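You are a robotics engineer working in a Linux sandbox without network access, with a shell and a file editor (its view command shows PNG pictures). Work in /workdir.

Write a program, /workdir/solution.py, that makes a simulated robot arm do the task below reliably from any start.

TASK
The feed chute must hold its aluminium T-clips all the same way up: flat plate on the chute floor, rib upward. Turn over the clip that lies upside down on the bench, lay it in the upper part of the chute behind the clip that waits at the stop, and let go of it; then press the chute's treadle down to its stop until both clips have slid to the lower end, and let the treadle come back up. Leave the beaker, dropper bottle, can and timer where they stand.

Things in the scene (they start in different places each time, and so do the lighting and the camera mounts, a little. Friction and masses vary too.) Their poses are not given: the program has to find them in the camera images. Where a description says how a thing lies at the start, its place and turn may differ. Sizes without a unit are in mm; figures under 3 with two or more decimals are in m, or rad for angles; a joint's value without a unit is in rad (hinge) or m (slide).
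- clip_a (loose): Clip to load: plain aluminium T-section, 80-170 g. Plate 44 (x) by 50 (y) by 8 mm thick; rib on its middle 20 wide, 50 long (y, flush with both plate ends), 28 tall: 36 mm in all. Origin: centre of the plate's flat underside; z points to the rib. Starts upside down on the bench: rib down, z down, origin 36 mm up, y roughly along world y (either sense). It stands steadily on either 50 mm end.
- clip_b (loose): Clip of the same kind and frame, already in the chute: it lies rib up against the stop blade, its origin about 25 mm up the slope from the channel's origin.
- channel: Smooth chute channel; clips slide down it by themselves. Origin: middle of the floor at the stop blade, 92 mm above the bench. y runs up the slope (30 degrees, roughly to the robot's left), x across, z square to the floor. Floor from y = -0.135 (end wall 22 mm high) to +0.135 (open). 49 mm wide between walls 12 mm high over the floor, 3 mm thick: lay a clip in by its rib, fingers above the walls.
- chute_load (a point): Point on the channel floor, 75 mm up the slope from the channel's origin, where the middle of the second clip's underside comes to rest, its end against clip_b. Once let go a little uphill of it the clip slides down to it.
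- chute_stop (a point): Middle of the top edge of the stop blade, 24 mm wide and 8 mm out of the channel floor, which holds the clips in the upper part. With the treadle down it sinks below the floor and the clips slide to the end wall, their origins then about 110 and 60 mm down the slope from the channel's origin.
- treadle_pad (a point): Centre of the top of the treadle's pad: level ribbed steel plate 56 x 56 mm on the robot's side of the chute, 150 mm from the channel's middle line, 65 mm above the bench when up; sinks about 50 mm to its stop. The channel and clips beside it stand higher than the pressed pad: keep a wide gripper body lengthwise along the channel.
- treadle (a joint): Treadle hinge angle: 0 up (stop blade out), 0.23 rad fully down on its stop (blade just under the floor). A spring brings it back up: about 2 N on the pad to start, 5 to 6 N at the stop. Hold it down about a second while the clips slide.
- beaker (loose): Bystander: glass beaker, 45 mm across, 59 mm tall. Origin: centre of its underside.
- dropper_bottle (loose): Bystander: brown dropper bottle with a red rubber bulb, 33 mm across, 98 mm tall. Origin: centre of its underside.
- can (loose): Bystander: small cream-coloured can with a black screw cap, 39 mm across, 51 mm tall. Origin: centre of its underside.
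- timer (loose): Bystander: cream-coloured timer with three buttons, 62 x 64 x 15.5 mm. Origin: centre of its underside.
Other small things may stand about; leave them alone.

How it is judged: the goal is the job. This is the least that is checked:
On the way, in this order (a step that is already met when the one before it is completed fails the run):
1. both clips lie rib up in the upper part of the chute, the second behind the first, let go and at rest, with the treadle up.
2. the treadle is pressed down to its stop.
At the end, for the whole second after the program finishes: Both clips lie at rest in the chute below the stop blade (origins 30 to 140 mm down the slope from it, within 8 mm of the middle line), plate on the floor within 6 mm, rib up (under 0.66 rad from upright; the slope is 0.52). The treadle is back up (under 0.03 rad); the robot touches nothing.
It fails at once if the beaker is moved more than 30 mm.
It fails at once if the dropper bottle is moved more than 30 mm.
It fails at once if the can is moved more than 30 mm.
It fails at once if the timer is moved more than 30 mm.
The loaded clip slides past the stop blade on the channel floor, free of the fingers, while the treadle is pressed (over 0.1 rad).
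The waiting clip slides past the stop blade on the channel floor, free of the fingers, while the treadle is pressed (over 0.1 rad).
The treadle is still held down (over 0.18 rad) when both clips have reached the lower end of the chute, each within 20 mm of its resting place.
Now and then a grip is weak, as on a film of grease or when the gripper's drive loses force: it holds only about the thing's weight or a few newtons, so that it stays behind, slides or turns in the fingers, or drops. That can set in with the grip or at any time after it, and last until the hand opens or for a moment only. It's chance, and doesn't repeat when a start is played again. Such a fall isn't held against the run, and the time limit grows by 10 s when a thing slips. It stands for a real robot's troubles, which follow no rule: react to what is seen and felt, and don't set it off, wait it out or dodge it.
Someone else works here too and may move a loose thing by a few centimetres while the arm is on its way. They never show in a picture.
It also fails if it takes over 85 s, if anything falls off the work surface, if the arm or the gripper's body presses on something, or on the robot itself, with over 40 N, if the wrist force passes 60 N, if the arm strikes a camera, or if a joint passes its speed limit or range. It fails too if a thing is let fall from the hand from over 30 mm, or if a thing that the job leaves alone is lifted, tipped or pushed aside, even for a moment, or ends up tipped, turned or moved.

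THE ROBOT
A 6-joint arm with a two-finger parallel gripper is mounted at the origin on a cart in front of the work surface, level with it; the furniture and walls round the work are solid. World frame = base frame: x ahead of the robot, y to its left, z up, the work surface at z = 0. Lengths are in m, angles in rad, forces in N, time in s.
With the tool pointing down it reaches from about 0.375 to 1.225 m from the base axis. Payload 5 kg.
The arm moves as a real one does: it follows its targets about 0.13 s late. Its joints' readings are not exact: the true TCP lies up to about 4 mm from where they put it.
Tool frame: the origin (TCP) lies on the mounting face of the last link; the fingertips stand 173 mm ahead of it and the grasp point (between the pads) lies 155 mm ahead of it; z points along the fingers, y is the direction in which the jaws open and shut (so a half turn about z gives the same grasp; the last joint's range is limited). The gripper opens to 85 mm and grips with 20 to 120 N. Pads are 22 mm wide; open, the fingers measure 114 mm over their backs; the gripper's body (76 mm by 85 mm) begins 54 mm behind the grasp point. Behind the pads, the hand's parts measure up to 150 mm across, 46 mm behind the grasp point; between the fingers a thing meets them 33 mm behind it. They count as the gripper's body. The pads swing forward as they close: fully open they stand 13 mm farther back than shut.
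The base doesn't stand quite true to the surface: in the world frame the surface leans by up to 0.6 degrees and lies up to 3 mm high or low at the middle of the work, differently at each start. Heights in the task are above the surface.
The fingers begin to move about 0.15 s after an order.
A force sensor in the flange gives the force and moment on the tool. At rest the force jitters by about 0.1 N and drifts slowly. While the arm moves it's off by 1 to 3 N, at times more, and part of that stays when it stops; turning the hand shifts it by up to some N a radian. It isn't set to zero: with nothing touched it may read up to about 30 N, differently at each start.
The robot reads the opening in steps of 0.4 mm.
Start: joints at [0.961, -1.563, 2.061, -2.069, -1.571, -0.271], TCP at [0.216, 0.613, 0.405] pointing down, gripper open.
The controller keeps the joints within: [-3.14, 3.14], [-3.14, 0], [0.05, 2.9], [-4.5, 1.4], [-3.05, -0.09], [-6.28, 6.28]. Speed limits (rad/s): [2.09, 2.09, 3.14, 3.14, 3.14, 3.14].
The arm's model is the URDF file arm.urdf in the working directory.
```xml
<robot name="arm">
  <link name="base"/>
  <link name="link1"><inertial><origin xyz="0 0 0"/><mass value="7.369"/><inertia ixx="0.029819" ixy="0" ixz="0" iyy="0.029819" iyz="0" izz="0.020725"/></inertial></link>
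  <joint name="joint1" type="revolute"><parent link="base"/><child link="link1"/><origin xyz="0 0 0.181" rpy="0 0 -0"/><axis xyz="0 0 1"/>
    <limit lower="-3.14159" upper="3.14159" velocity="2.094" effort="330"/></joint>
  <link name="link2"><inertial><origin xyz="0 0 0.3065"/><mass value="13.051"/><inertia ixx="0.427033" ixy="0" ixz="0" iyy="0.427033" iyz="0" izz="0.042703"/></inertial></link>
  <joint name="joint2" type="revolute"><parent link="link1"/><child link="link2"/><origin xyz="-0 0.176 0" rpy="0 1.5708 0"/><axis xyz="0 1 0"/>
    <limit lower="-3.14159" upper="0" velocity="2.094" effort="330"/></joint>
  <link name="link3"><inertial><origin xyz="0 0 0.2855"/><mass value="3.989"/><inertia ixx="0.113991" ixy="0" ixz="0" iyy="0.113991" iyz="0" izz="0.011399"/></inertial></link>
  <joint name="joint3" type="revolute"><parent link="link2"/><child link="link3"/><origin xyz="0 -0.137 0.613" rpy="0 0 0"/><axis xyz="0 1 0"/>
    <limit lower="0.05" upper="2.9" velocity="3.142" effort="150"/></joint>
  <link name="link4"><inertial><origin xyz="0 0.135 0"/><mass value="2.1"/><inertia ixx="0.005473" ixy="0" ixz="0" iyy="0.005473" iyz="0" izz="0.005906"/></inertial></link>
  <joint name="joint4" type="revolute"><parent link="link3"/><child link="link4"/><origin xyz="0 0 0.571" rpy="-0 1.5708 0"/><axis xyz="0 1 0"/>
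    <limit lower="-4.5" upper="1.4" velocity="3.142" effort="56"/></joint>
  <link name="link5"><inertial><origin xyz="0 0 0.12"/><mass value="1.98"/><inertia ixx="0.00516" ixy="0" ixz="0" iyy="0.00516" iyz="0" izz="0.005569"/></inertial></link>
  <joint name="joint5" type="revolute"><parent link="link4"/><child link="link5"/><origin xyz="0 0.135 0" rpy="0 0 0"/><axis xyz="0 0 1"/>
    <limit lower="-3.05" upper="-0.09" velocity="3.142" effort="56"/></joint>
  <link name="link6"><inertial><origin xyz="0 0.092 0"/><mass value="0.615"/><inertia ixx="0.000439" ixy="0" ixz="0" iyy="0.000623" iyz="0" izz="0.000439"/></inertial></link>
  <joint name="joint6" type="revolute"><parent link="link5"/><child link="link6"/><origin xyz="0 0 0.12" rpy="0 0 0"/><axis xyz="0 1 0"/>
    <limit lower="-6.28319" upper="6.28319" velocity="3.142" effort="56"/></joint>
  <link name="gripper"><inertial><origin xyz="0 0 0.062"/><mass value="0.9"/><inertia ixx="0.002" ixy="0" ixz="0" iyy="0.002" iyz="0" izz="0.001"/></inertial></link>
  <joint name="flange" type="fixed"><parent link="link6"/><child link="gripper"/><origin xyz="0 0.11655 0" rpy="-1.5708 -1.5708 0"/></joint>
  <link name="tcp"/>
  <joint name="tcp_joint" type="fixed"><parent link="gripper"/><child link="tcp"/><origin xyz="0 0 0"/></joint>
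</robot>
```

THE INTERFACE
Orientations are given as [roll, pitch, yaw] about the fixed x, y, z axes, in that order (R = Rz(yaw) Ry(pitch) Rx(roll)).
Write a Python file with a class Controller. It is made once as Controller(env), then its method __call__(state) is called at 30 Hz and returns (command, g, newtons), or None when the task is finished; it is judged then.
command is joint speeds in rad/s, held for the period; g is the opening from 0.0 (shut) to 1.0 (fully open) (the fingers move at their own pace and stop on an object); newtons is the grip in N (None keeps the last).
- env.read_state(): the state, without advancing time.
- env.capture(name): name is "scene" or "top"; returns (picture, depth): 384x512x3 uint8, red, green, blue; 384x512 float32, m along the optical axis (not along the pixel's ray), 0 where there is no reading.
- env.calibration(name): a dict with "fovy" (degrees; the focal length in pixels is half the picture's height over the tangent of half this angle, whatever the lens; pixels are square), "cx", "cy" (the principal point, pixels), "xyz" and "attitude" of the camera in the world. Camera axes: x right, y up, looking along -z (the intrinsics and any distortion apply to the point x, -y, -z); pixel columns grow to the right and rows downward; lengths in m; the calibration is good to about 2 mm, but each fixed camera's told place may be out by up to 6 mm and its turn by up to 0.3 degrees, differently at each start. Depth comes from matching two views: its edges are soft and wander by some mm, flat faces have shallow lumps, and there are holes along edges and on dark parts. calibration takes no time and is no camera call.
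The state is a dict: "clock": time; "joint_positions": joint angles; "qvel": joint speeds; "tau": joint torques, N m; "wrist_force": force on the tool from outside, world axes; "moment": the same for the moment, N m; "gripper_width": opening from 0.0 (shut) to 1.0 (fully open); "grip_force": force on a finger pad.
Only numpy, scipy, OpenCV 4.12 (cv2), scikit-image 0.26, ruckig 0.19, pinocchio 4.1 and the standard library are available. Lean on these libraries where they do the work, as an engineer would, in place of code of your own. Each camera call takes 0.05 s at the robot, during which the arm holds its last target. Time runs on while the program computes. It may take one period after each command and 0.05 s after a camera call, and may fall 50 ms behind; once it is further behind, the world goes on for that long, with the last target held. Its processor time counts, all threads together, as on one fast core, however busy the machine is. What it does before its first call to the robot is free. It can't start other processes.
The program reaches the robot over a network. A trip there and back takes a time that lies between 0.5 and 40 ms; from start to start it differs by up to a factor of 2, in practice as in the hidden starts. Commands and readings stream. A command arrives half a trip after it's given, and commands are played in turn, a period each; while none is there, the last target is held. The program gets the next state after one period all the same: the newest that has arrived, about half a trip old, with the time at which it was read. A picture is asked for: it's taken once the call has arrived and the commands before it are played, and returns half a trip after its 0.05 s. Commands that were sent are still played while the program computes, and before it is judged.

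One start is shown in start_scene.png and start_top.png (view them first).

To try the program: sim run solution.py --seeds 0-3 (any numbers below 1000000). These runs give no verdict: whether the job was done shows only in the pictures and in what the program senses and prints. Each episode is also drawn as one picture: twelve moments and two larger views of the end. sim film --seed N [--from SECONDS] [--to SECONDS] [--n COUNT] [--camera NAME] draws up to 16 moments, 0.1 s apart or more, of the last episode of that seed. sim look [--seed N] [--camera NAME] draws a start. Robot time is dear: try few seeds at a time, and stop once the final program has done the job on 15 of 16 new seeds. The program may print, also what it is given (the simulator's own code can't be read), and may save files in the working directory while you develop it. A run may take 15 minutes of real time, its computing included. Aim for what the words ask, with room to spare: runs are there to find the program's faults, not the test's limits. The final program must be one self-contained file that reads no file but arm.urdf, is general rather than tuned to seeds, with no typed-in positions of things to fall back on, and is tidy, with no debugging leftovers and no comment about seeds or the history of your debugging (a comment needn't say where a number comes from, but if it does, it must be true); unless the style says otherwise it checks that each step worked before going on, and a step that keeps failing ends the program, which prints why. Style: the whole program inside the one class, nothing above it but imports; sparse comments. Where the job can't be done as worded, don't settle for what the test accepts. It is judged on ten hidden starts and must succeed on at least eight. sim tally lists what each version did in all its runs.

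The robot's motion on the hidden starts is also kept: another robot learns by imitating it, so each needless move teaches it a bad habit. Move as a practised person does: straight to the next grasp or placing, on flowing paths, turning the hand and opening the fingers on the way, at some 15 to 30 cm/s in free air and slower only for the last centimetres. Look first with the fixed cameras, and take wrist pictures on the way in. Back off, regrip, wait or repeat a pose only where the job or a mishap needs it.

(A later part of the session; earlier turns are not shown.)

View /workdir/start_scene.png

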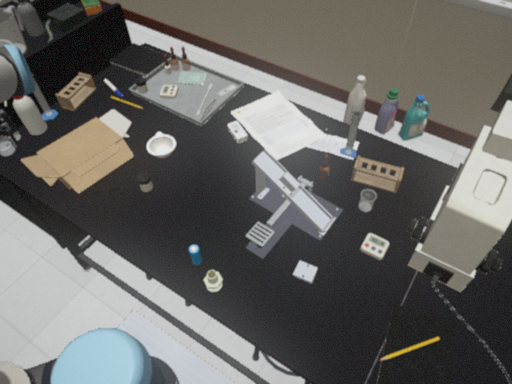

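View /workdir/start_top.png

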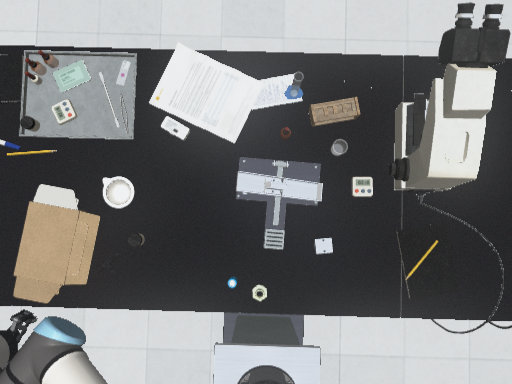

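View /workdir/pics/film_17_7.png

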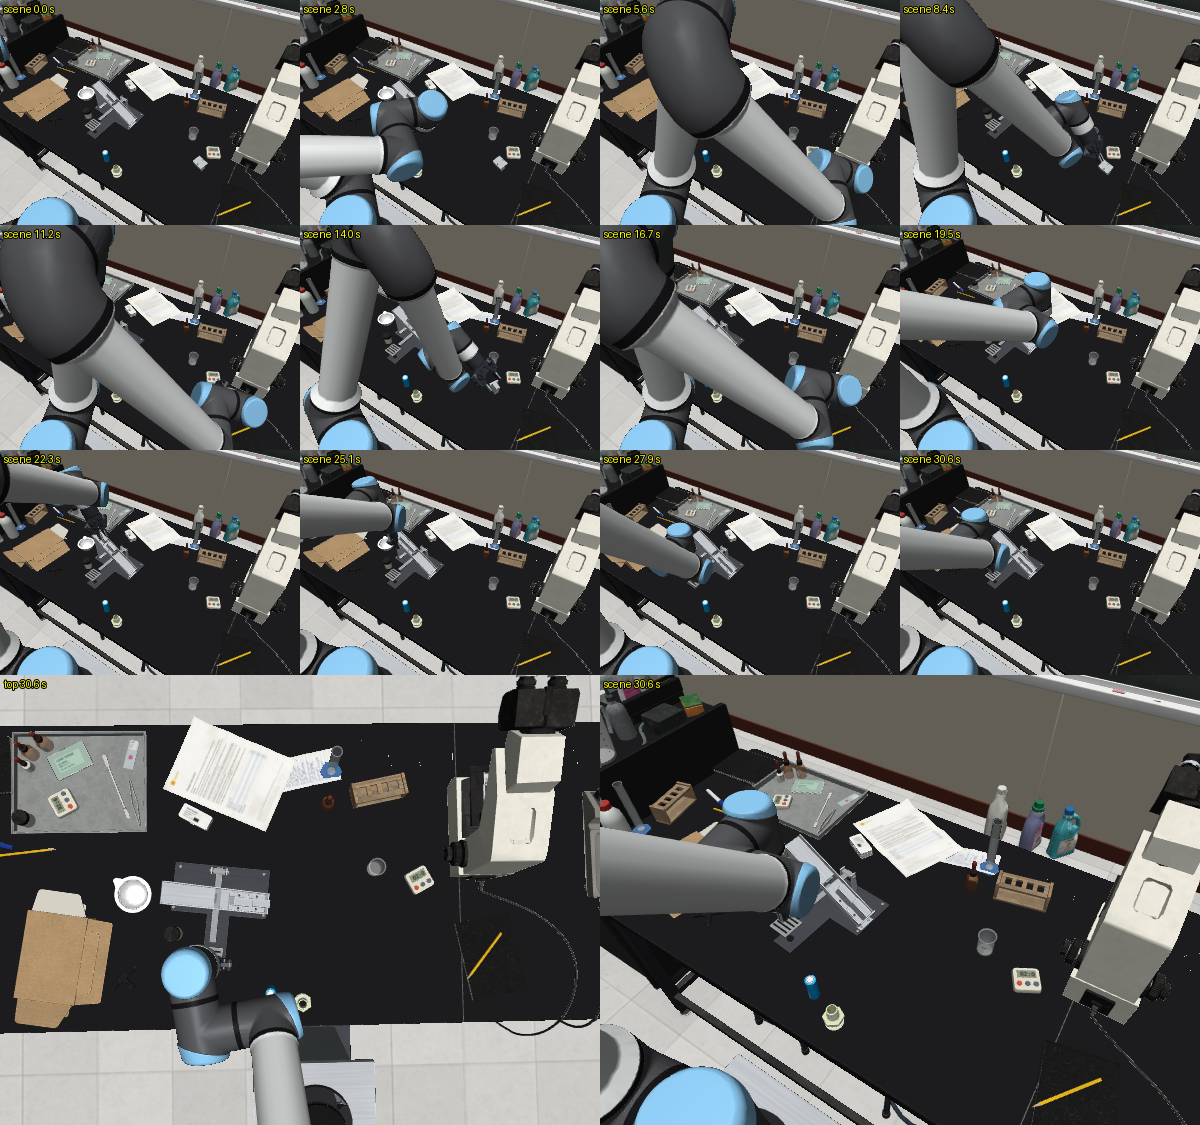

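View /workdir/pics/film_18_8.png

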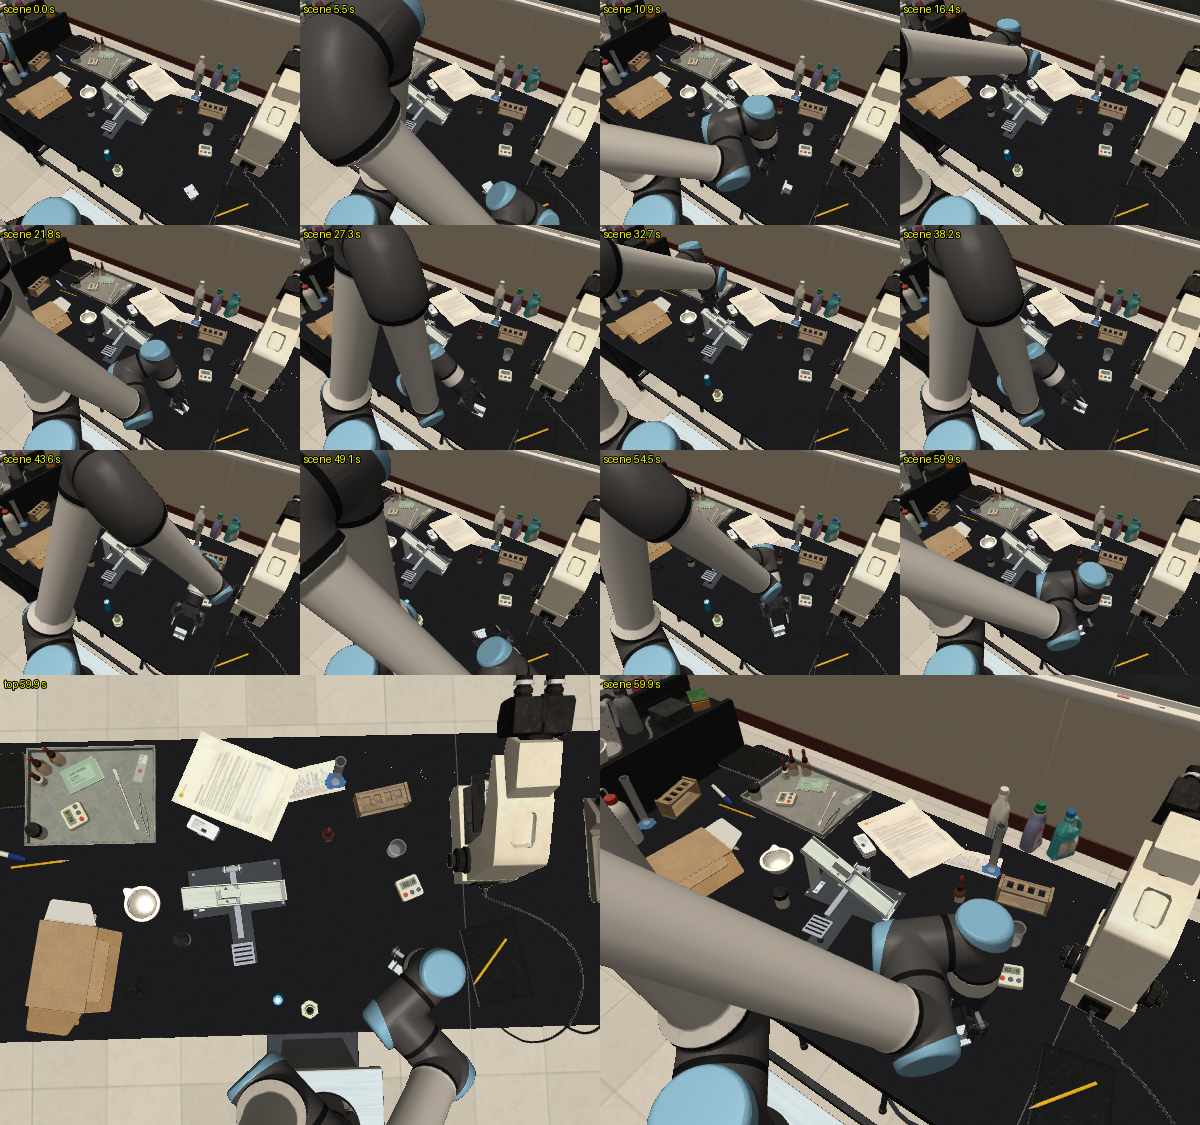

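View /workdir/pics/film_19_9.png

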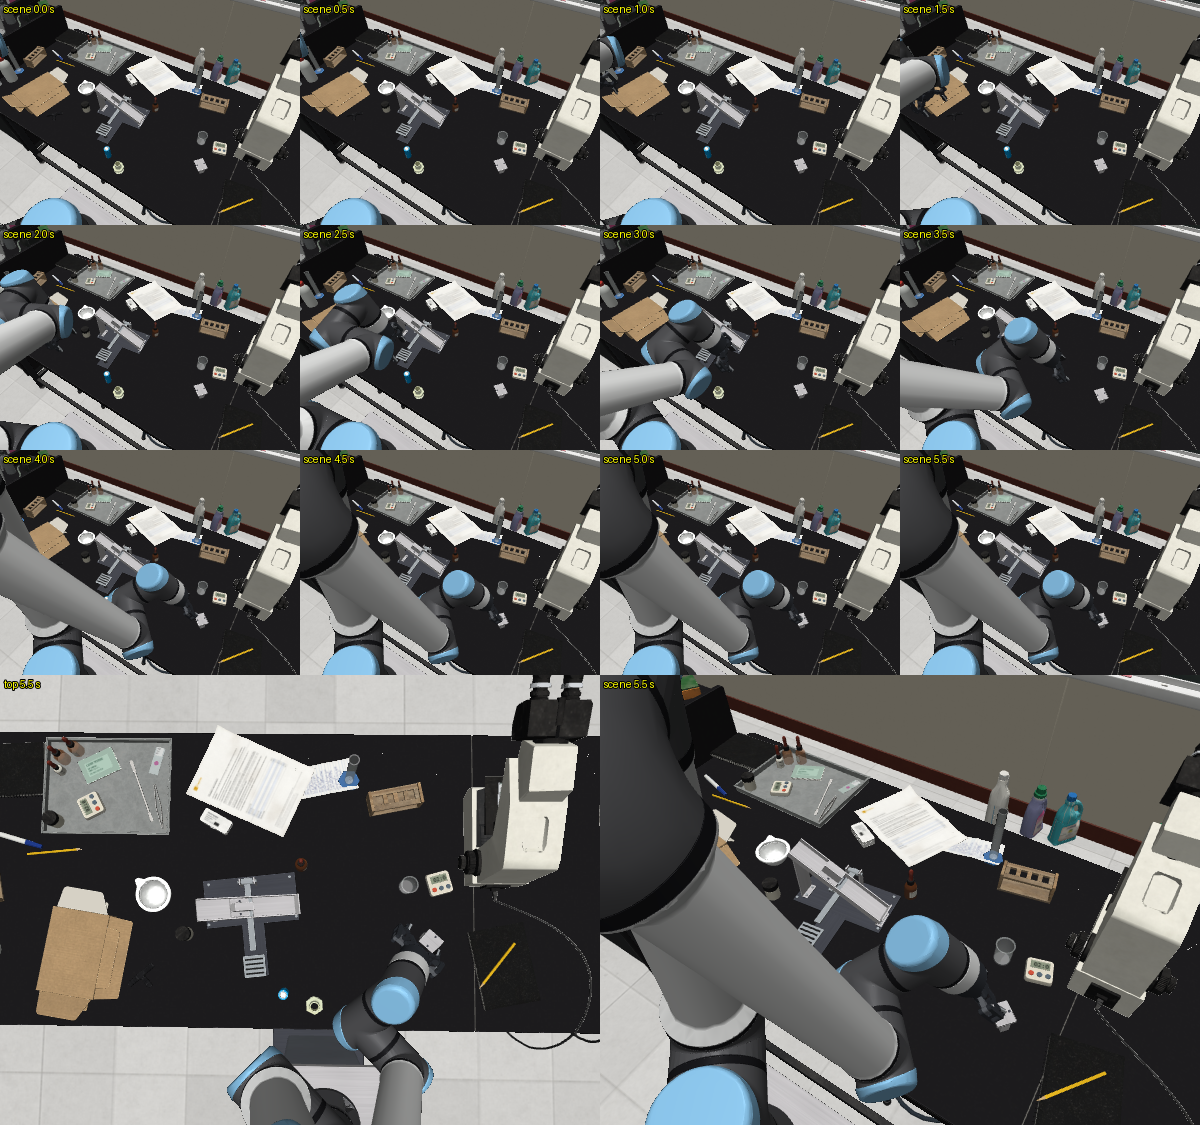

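```bash
cd /workdir; python3 lg.py data/r_1799220104371048383.pkl; sim film --seed 9 --from 3.3 --to 4.4 --n 12 --camera top
```

View /workdir/pics/views.png

```text
picture: /workdir/pics/part_0_9.png
```

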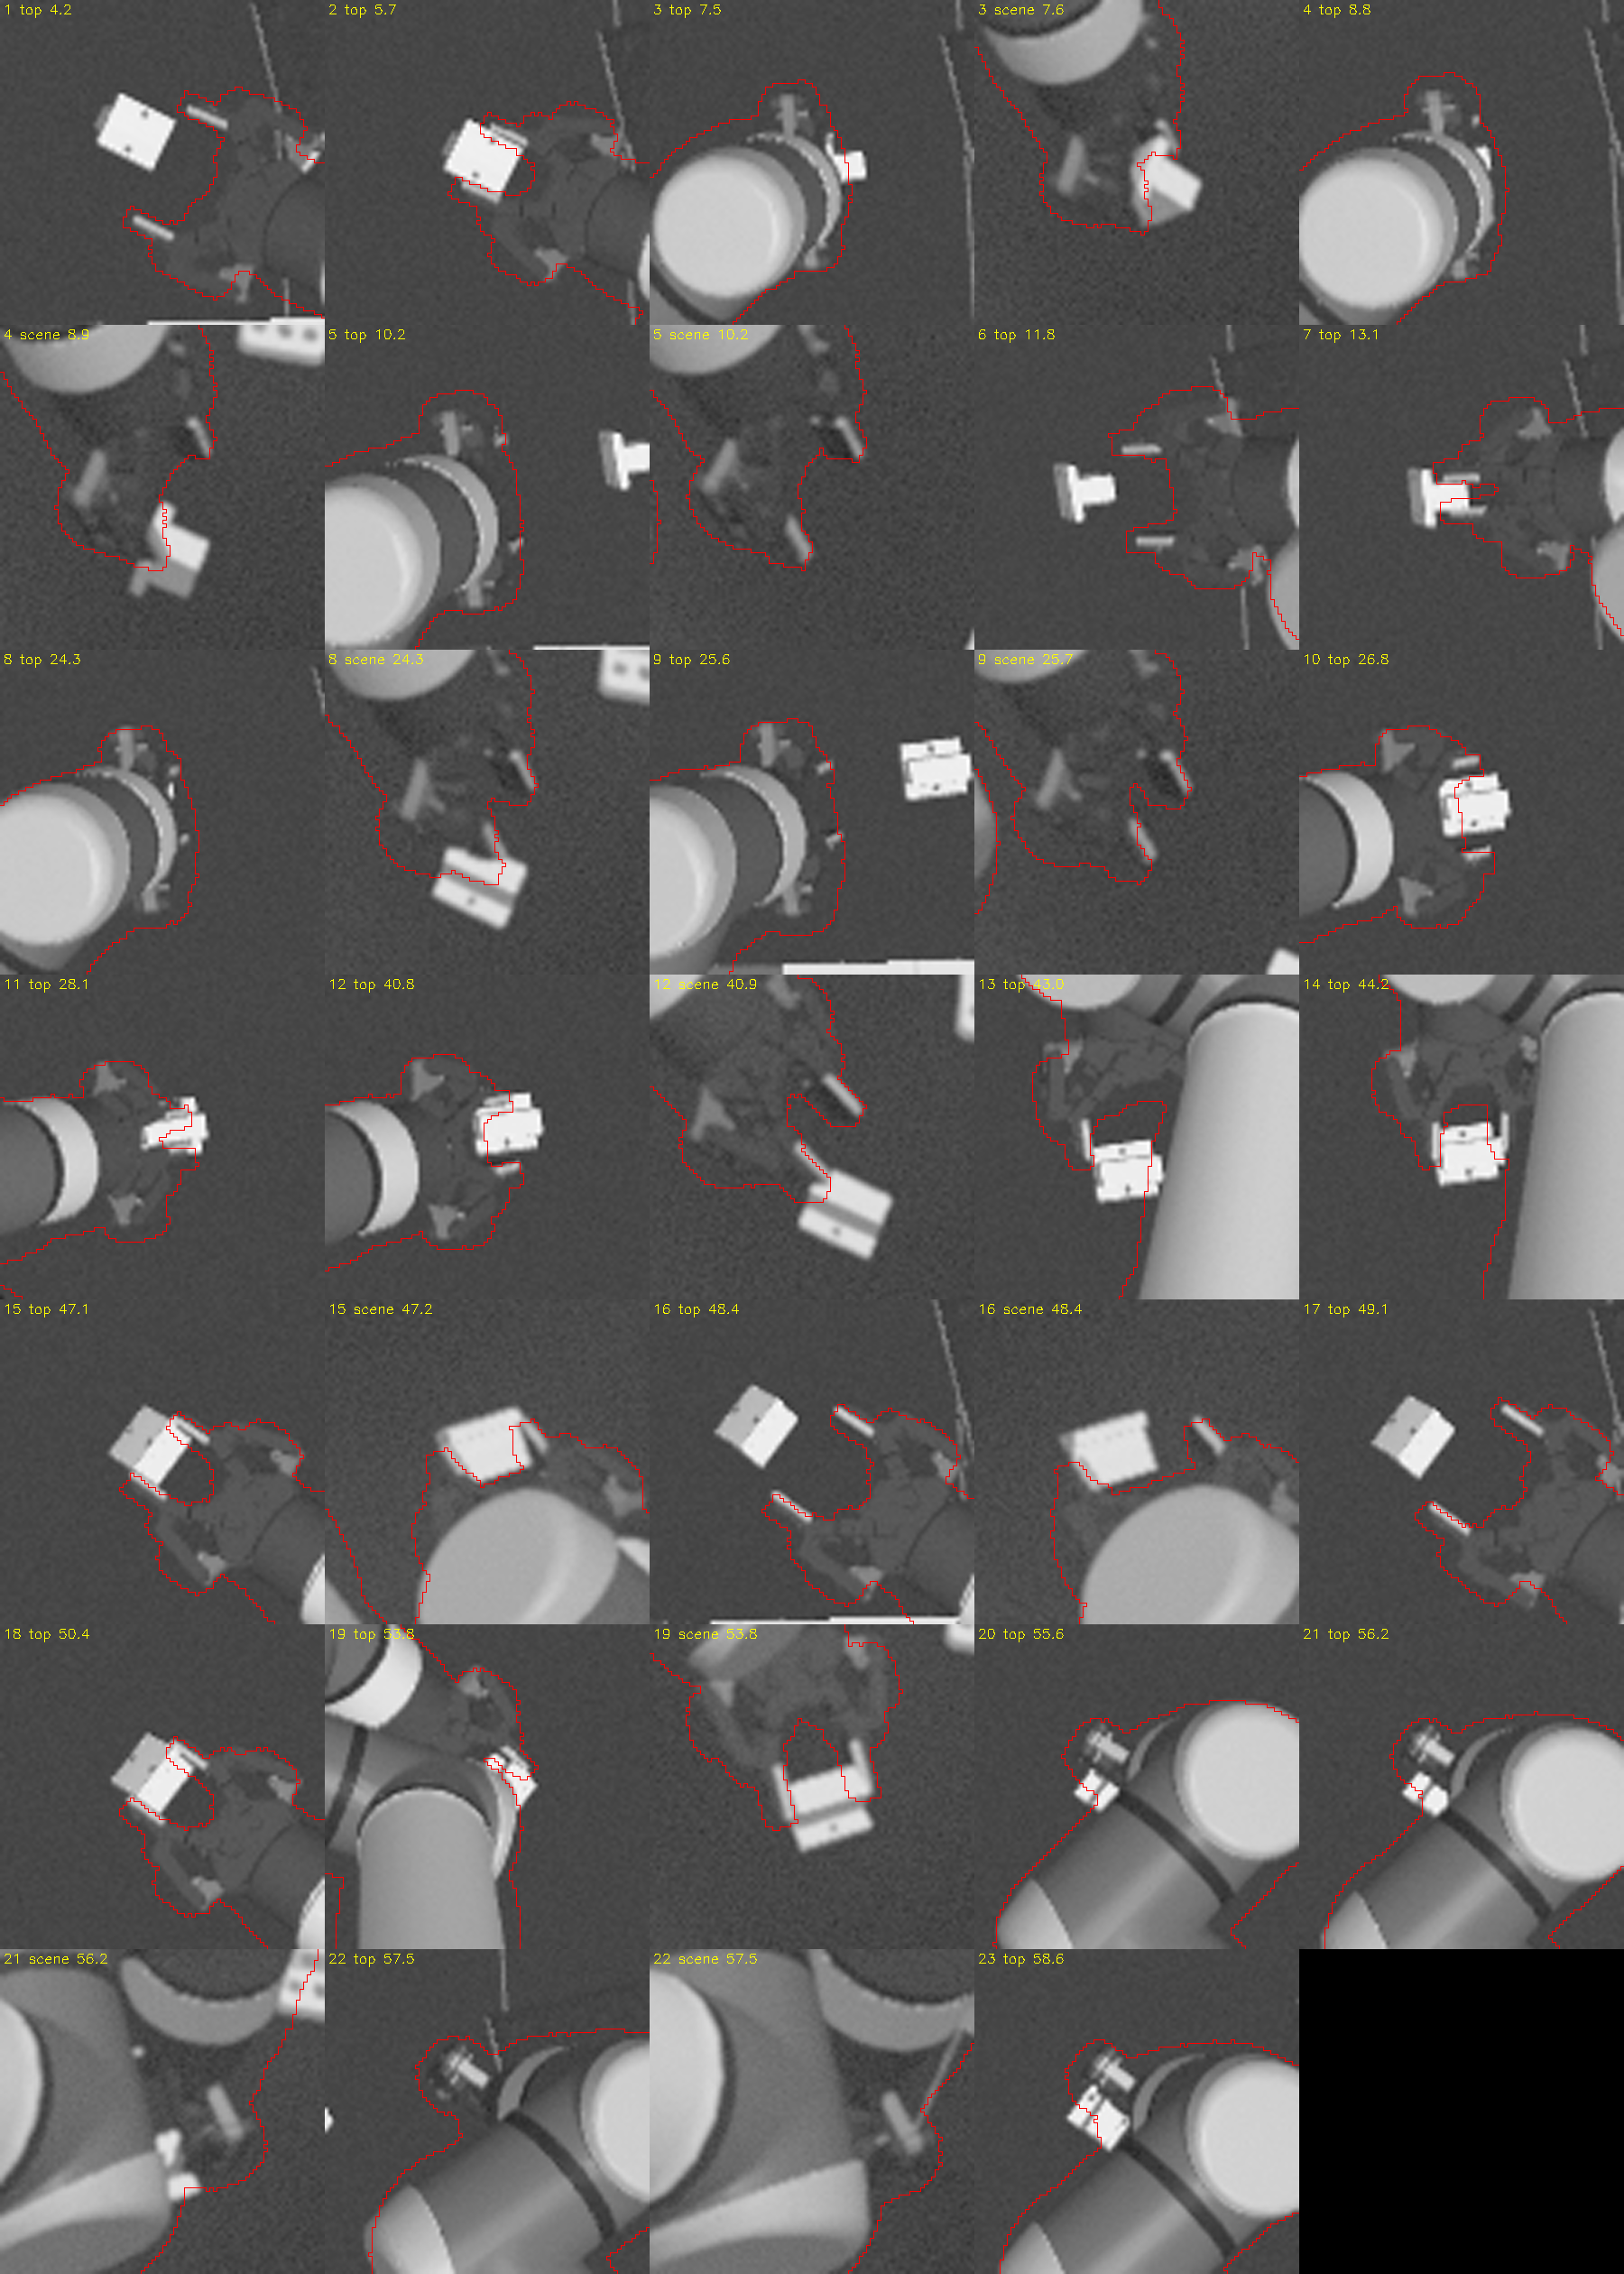

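View /workdir/pics/part_0_9.png

```bash
cd /workdir; ls -la . data; sim tally; sed -n 75,330p solution.py
```

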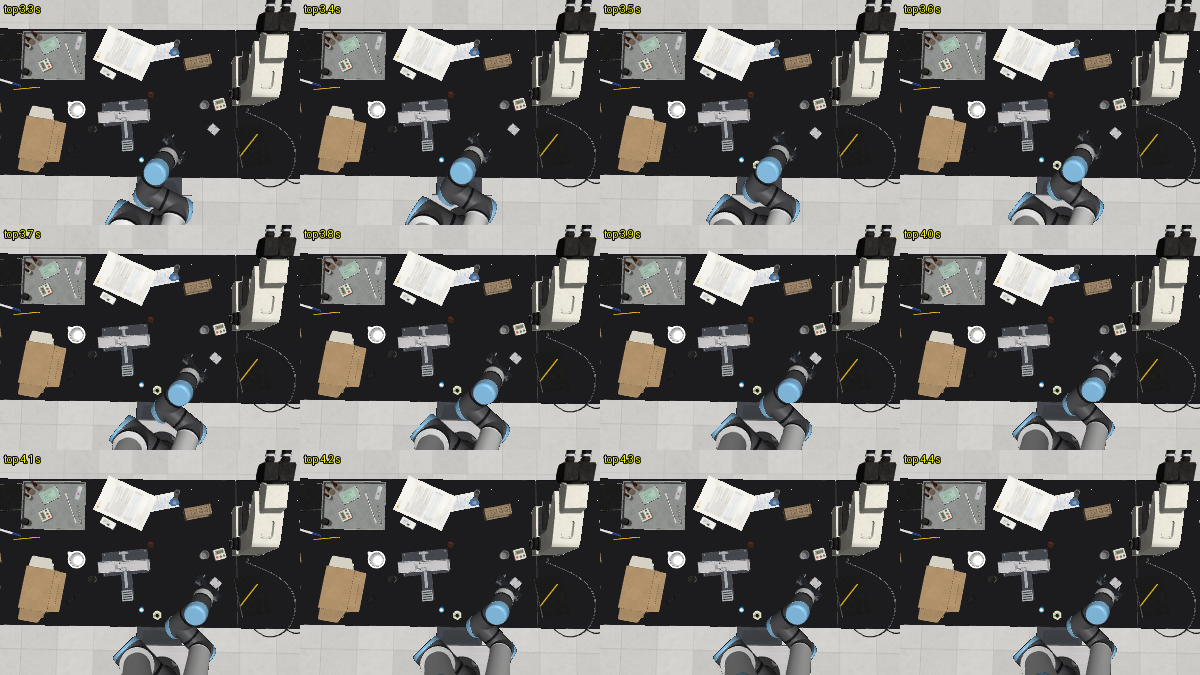

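```text
.:
total 1004
drwxr-xr-x  4 agent agent   4096 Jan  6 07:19 .
drwxr-xr-x 23 root  root    4096 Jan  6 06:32 ..
-rw-r--r--  1 agent agent   2856 Jan  1  1970 arm.urdf
-rw-r--r--  1 agent agent    638 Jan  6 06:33 common.py
drwxr-xr-x  2 agent agent   4096 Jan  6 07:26 data
-rw-r--r--  1 agent agent  51842 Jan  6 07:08 dev.py
-rw-r--r--  1 agent agent  55844 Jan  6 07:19 devA.py
-rw-r--r--  1 agent agent  55845 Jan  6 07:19 devB.py
-rw-r--r--  1 agent agent  55842 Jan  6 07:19 devC.py
-rw-r--r--  1 agent agent   2513 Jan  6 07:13 devtail.py
-rw-r--r--  1 agent agent   1876 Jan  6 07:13 faults.py
-rw-r--r--  1 agent agent   3240 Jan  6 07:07 lg.py
-rwxr-xr-x  1 agent agent    112 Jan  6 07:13 mk.sh
-rw-r--r--  1 agent agent   1679 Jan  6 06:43 off.py
-rw-r--r--  1 agent agent    644 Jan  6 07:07 off2.py
drwxr-xr-x  2 agent agent   4096 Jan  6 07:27 pics
-rw-r--r--  1 agent agent    410 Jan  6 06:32 probe.py
-rw-r--r--  1 agent agent  51449 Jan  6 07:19 solution.py
-rw-r--r--  1 agent agent 345163 Jan  1  1970 start_scene.png
-rw-r--r--  1 agent agent 276756 Jan  1  1970 start_top.png
-rw-r--r--  1 agent agent    395 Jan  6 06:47 t.py
-rw-r--r--  1 agent agent   1731 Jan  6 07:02 t2.py
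-rw-r--r--  1 agent agent    340 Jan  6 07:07 t3.py
-rw-r--r--  1 agent agent   1278 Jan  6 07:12 t4.py
-rw-r--r--  1 agent agent    954 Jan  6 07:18 t5.py
-rw-r--r--  1 agent agent    722 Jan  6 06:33 v1.py
-rw-r--r--  1 agent agent  36389 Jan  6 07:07 v1_solution.txt
-rw-r--r--  1 agent agent   1647 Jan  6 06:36 v2.py
-rw-r--r--  1 agent agent   4003 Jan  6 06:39 v3.py

data:
total 187436
drwxr-xr-x 2 agent agent     4096 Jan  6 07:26 .
drwxr-xr-x 4 agent agent     4096 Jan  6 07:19 ..
-rw-r--r-- 1 agent agent  5506435 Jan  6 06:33 p_1799217197574867832.pkl
-rw-r--r-- 1 agent agent  5506435 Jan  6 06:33 p_1799217198823425638.pkl
-rw-r--r-- 1 agent agent  5506435 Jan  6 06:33 p_1799217199482689930.pkl
-rw-r--r-- 1 agent agent  5506435 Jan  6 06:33 p_1799217199999161513.pkl
-rw-r--r-- 1 agent agent  5506435 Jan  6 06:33 p_1799217210257732874.pkl
-rw-r--r-- 1 agent agent  5506435 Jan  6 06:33 p_1799217210967348571.pkl
-rw-r--r-- 1 agent agent  8128668 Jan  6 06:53 r_1799218361270644291.pkl
-rw-r--r-- 1 agent agent  8232423 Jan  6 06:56 r_1799218565018242930.pkl
-rw-r--r-- 1 agent agent 14383165 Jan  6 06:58 r_1799218683112929005.pkl
-rw-r--r-- 1 agent agent  9460212 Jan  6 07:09 r_1799219315525208327.pkl
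-rw-r--r-- 1 agent agent  9451852 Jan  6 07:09 r_1799219315861789095.pkl
-rw-r--r-- 1 agent agent  9448717 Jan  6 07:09 r_1799219315927505238.pkl
-rw-r--r-- 1 agent agent 12448499 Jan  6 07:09 r_1799219316346637547.pkl
-rw-r--r-- 1 agent agent 10491986 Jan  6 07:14 r_1799219595878805929.pkl
-rw-r--r-- 1 agent agent 20949766 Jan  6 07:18 r_1799219704424455701.pkl
-rw-r--r-- 1 agent agent 15622496 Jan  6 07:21 r_1799219954038566860.pkl
-rw-r--r-- 1 agent agent 37155710 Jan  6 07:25 r_1799220104371048383.pkl
-rw-r--r-- 1 agent agent  3069218 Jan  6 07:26 r_1799220378936460685.pkl
version 1, probe.py: 6 runs, on seeds 0-5; peak wrist force 0 N, highest fall 0 mm, largest shift of a thing to be left alone 0 mm
version 2, dev.py: 1 runs, on seeds 2; peak wrist force 61 N, highest fall 2 mm, largest shift of a thing to be left alone 0 mm
version 3, dev.py: 1 runs, on seeds 0; peak wrist force 35 N, highest fall 0 mm, largest shift of a thing to be left alone 0 mm
version 4, dev.py: 1 runs, on seeds 0; peak wrist force 14 N, highest fall 0 mm, largest shift of a thing to be left alone 0 mm
version 5, dev.py: 1 runs, on seeds 0; peak wrist force 21 N, highest fall 8 mm, largest shift of a thing to be left alone 0 mm
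version 6, dev.py: 4 runs, on seeds 2-5; peak wrist force 20 N, highest fall 10 mm, largest shift of a thing to be left alone 0 mm
version 7, devA.py: 1 runs, on seeds 4; peak wrist force 13 N, highest fall 10 mm, largest shift of a thing to be left alone 0 mm
version 8, devB.py: 1 runs, on seeds 6; peak wrist force 15 N, highest fall 9 mm, largest shift of a thing to be left alone 0 mm
version 9, devA.py: 1 runs, on seeds 7; peak wrist force 16 N, highest fall 9 mm, largest shift of a thing to be left alone 0 mm
version 10, devB.py: 1 runs, on seeds 8; peak wrist force 29 N, highest fall 3 mm, largest shift of a thing to be left alone 0 mm
version 11, devC.py: 1 runs, on seeds 9; peak wrist force 2 N, highest fall 0 mm, largest shift of a thing to be left alone 0 mm
The program as it stands hasn't run.
    def __call__(self, state):
        self.state = state
        self.forces.append(np.r_[state["wrist_force"], state["moment"]])
        speeds = next(self.job, None)
        return None if speeds is None else (speeds, self.opening / self.STROKE, self.GRIP)

    # The job

    def work(self):
        self.q = np.array(self.state["joint_positions"])
        try:
            clip = self.survey()
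            for attempt in range(self.TRIES):
                try:
                    if attempt:
                        clip = yield from self.recover()
                    if not self.seated(clip):
                        yield from self.load(clip)
                    yield from self.feed()
                    print("Done: both clips lie at the lower end and the treadle is up.")
                    return
                except self.Mishap as why:
                    print(f"{self.state['clock']:.1f} s: {why}")
            raise self.Stuck("the clip could not be loaded")
        except self.Stuck as why:
            print(f"Stopped: {why}.")

    def load(self, clip):
        plan = yield from self.reach(self.plan(clip))
        for _ in range(4):
            yield from self.grasp(plan)
            if plan.rest is None:
                yield from self.lay(plan)
                return
            plan = self.plan((yield from self.put_down(plan)))
            yield from self.opened()
            pick = plan.clip @ plan.hold
            if plan.rest is None and pick[:3, 1] @ self.hand[:3, 1] > 0.99:
                yield from self.follow(self.arc(pick, 0.006))
            else:
                plan = yield from self.reach(plan)
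        raise self.Stuck("the clip's rib stays out of reach")

    def reach(self, plan):
        """Brings the fingers round the clip, aiming afresh from a picture taken on the way in."""
        pick = plan.clip @ plan.hold
        self.opening = plan.gape
        leave = np.outer([0.02, 0.06], self.UP) if self.hand[2, 3] < 0.055 else []
        arrive = [0.08 * self.UP - 0.03 * pick[:3, 2]]
        if not self.on_bench(plan.clip):
            yield from self.follow(self.route(pick, leave, arrive + [0.02 * self.UP], avoid=plan.clip))
            return plan
        path = self.route(pick, leave, arrive, avoid=plan.clip)
        far = np.linalg.norm(path[:, :3, 3] - pick[:3, 3], axis=1) > 0.055
        cut = 1 + np.flatnonzero(far).max(initial=0)
        yield from self.follow(path[:cut])

        views = self.look("top")
        clip, misfit = self.track(plan.clip, views, self.sliding(np.eye(4)))
        if misfit > self.CLOSE_FIT:
            clip = self.search(views, self.RESTS)
        if clip is None:
            raise self.Mishap("the clip is no longer where it was")
        self.note_newcomers(views[0], clip)
        shift, turn = (clip @ plan.hold - pick)[:3, 3], self.turn(pick, clip @ plan.hold)
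        if np.linalg.norm(shift) < 0.006 and np.linalg.norm(turn) < 0.1 and self.clearance(pick, plan.gape) > 0.006:
            plan.clip, path = clip, path[cut:]
            for hand, share in zip(path, np.minimum(np.linspace(0.1, 2, len(path)), 1)):
                hand[:3, 3] += share * shift
                hand[:3, :3] = pin.exp3(share * turn) @ hand[:3, :3]
        else:
            plan = self.plan(clip)
            self.opening = plan.gape
            path = self.route(clip @ plan.hold, [], [0.04 * self.UP], avoid=clip)
        yield from self.follow(path)
        return plan

    def grasp(self, plan):
        self.opening = 0.0
        for _ in range(36):
            yield self.step(self.hand)
            if self.state["grip_force"] > self.GRIP / 2:
                break
        yield self.step(self.hand)
        if abs(self.width() - plan.width) > 0.004:
            raise self.Mishap("the fingers didn't close squarely on the clip")
        if self.state["grip_force"] < self.GRIP / 4:
            raise self.Mishap("the grip is too weak")
        clip = self.sight_held(plan.clip, plan.hold, self.look("top")) if self.on_bench(plan.clip) else None
        self.held, plan.sighted = plan, None
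        if clip is not None:
            plan.clip, plan.sighted = clip, self.state["joint_positions"]
            spot = (np.linalg.inv(clip) @ self.sensed() - plan.hold)[:3, 3]
            plan.hold[:3, 3] += spot - plan.hold[:3, 1] * (plan.hold[:3, 1] @ spot)

    def put_down(self, plan):
        """Sets the clip on the bench in its next rest, starts to let go and returns where it stands."""
        yield from self.lower(plan.goal, self.UP, over=0.035, early=0.008, late=0.012)
        self.held, self.opening = None, plan.width + 0.018
        yield self.step(self.hand)
        views = self.look("top", "scene")
        clip = self.sight_held(plan.goal, plan.hold, views)
        tipping = np.vstack([np.eye(6)[:3], np.r_[0, 0, 0, self.hand[:3, 1]]])
        if clip is None or np.linalg.norm(self.turn(clip, self.track(clip, views, tipping)[0])) > 0.12:
            raise self.Mishap(f"the clip wasn't seen to rest {plan.rest}")
        if plan.sighted is not None:
            # The clip kept its place in the hand, which shows how the cameras' frame lies in the robot's.
            first, second = self.forward(plan.sighted), self.sensed()
            before = self.apply(np.linalg.inv(first) @ plan.clip, self.CLIP_CENTRE)
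            after = self.apply(np.linalg.inv(second) @ clip, self.CLIP_CENTRE)
            self.last_shift = self.align((first - second)[:3, [0, 2]].T, (after - before)[[0, 2]], 0.001)
        return clip

    def lay(self, plan):
        """Lowers the clip between the walls, stepping aside if its plate lands on one."""
        normal, along = self.channel[:3, 2], self.channel[:3, 1]
        goal = self.chute_place(plan.hold, self.hand)
        place = (goal @ plan.hold)[:3, 3]
        height, push = yield from self.lower(goal, normal, over=0.075, early=0.014, late=0.008)
        for _ in range(3):
            if push is None or not 0.007 < height < 0.017:
                break
            flange = self.hand[:3, 3] - self.GRASP_POINT * self.hand[:3, 2]
            moment = push[1] + np.cross(flange - goal[:3, 3] - height * normal, push[0])
            self.move_site([0.003 * np.sign(moment @ along), 0, 0])
            points = [self.hand[:3, 3] + lift * normal for lift in (0, 0.004)]
            points += [place + lift * normal for lift in (height + 0.005, height + 0.002, -0.008)]
            path = self.timed(self.spline(np.pad(points, [(0, 0), (0, 3)])), creep=0.024)
            apex = np.argmax(path[:, :3, 3] @ normal) + 4
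            yield from self.follow(path[:apex])
            push = yield from self.follow(path[apex:], normal)
            height = (self.sensed()[:3, 3] - place) @ normal
        if height > 0.007:
            self.move_site(-self.last_shift * [0, 1, 1])
            self.last_shift = np.zeros(3)
            raise self.Mishap("the clip doesn't go down to the channel's floor")
        self.held, self.opening = None, plan.width + 0.007
        yield from self.opened()

    def lower(self, goal, normal, over, early, late):
        """Carries the clip over and down until it touches; returns its height then, and the push."""
        place = goal @ self.held.hold
        leave = [0.035] if self.hand[2, 3] < 0.055 else [0.02, 0.07]
        path = self.route(self.shifted(place, -late * normal), np.outer(leave, self.UP),
                          np.outer([late + over, late + early], normal), creep=late + early)
        push = yield from self.follow(path, normal)
        return (self.sensed() - place)[:3, 3] @ normal, push

    def feed(self):
        """Checks the load on the way to the treadle, presses it and lets it come back up."""
        pad = self.frame(self.PAD + self.FINGERTIP * self.UP, [0, 0, np.pi / 2]) @ self.TOOL_DOWN
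        if pad[:3, 1] @ self.hand[:3, 1] < -0.2:
            pad = pad @ self.HALF_TURN
        stop = pad[2, 3] - self.PAD_TRAVEL
        end = self.shifted(pad, -(self.PAD_TRAVEL + 0.008) * self.UP)
        path = self.route(end, np.outer([0.015, 0.05], self.channel[:3, 2]), np.outer([0.135, 0.07], self.UP),
                          creep=0.014, braking=2.2)
        clear = np.argmax(np.linalg.norm(path[:, :3, 3] - self.hand[:3, 3], axis=1) > 0.04)
        cut = 1 + np.flatnonzero(path[:, 2, 3] > pad[2, 3] + 0.018).max()
        yield from self.follow(path[:clear])
        self.opening = 0.0
        yield from self.follow(path[clear:cut])
        if not self.ribs_at(self.LOADED):
            raise self.Mishap("the clips don't both lie behind the stop")

        path = path[cut:]
        for _ in range(3):
            push = yield from self.follow(path, self.UP, within=0.022)
            if push is not None and self.sensed()[2, 3] < stop + 0.007:
                break
            end = self.shifted(end, -0.004 * self.UP)
            path = self.arc(end, creep=0.03)
        else:
            raise self.Stuck("the treadle doesn't reach its stop")
        for _ in range(4):
            yield from self.wait(0.8)
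            fed = self.ribs_at(self.FED)
            if fed:
                break
        yield from self.follow(self.arc(self.shifted(pad, 0.025 * self.UP)))
        if not fed:
            raise self.Stuck("the clips didn't slide to the lower end")
        if not self.treadle_up():
            raise self.Stuck("the treadle didn't come back up")

    def recover(self):
        """Frees the hand and finds the clip again, backing away only as far as the view needs."""
        rise = self.hand[2, 3] < 0.055 or self.opening > 0 and self.clearance(self.hand, self.opening) < 0.015
        if self.held:
            plan = self.held
            goal = self.resting_place(plan.clip, plan.hold, plan.rest or "rib up", 0.02)
            if goal is None:
                raise self.Stuck("no room to put the clip down")
            yield from self.lower(goal, self.UP, over=0.05, early=0.022, late=0.012)
            self.held = None
        if self.state["grip_force"] > 0.5 and self.width() > 0.01:
            self.opening = min(self.width() + (0.025 if self.hand[2, 3] < 0.055 else 0.008), self.STROKE)
            yield from self.opened()
            rise = True
        if rise:
            yield from self.follow(self.arc(self.shifted(self.hand, 0.04 * self.UP - 0.03 * self.hand[:3, 2])))
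        else:
            yield from self.wait(0.5)
        for lookout in self.lookouts():
            if lookout is not self.hand:
                yield from self.follow(self.route(lookout, [], []))
            views = self.look("top", "scene")
            clip = self.search(views, self.RESTS)
            if clip is not None:
                self.note_newcomers(views[0], clip)
                return clip
        raise self.Stuck("the clip can't be found")

    # Moving

    def step(self, hand):
        q = self.inverse(hand)
        if q is None:
            raise self.Stuck("the hand can't reach its next pose")
        speeds = (q - self.q) / self.DT
        speeds /= max(1, np.max(np.abs(speeds) / self.model.velocityLimit) / 0.8)
        self.q = self.q + speeds * self.DT
        self.hand = hand
        return speeds

    def wait(self, seconds):
        for _ in range(round(seconds / self.DT)):
            yield self.step(self.hand)

    def opened(self):
        for _ in range(45):
            yield self.step(self.hand)
            if self.width() > self.opening - 0.004:
                return
        raise self.Stuck("the fingers don't open")

    def follow(self, path, surface=None, within=0.05):
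        """Plays the path. Near its end, stops on a surface with the given normal and returns the push."""
        for hand in path:
            yield self.step(hand)
            push = self.push()
            near = (np.linalg.norm((hand - path[-1])[:3, 3]) < within
                    and np.linalg.norm(self.turn(hand, path[-1])) < 0.2)
            if surface is not None and near and push[0] @ surface > 4:
                yield self.step(self.sensed())
                return max(push, self.push(), key=lambda felt: felt[0] @ surface)
            if np.linalg.norm(push[0]) > 18 and self.forces_rose():
                yield self.step(self.sensed())
                raise self.Mishap("the hand bumped into something")
            if self.held and self.width() < self.held.width - 0.008:
                self.held = None
                raise self.Mishap("the clip slipped out of the fingers")
        return None

    def push(self):
        """The force and the moment that came on in the last third of a second, in site axes."""
```

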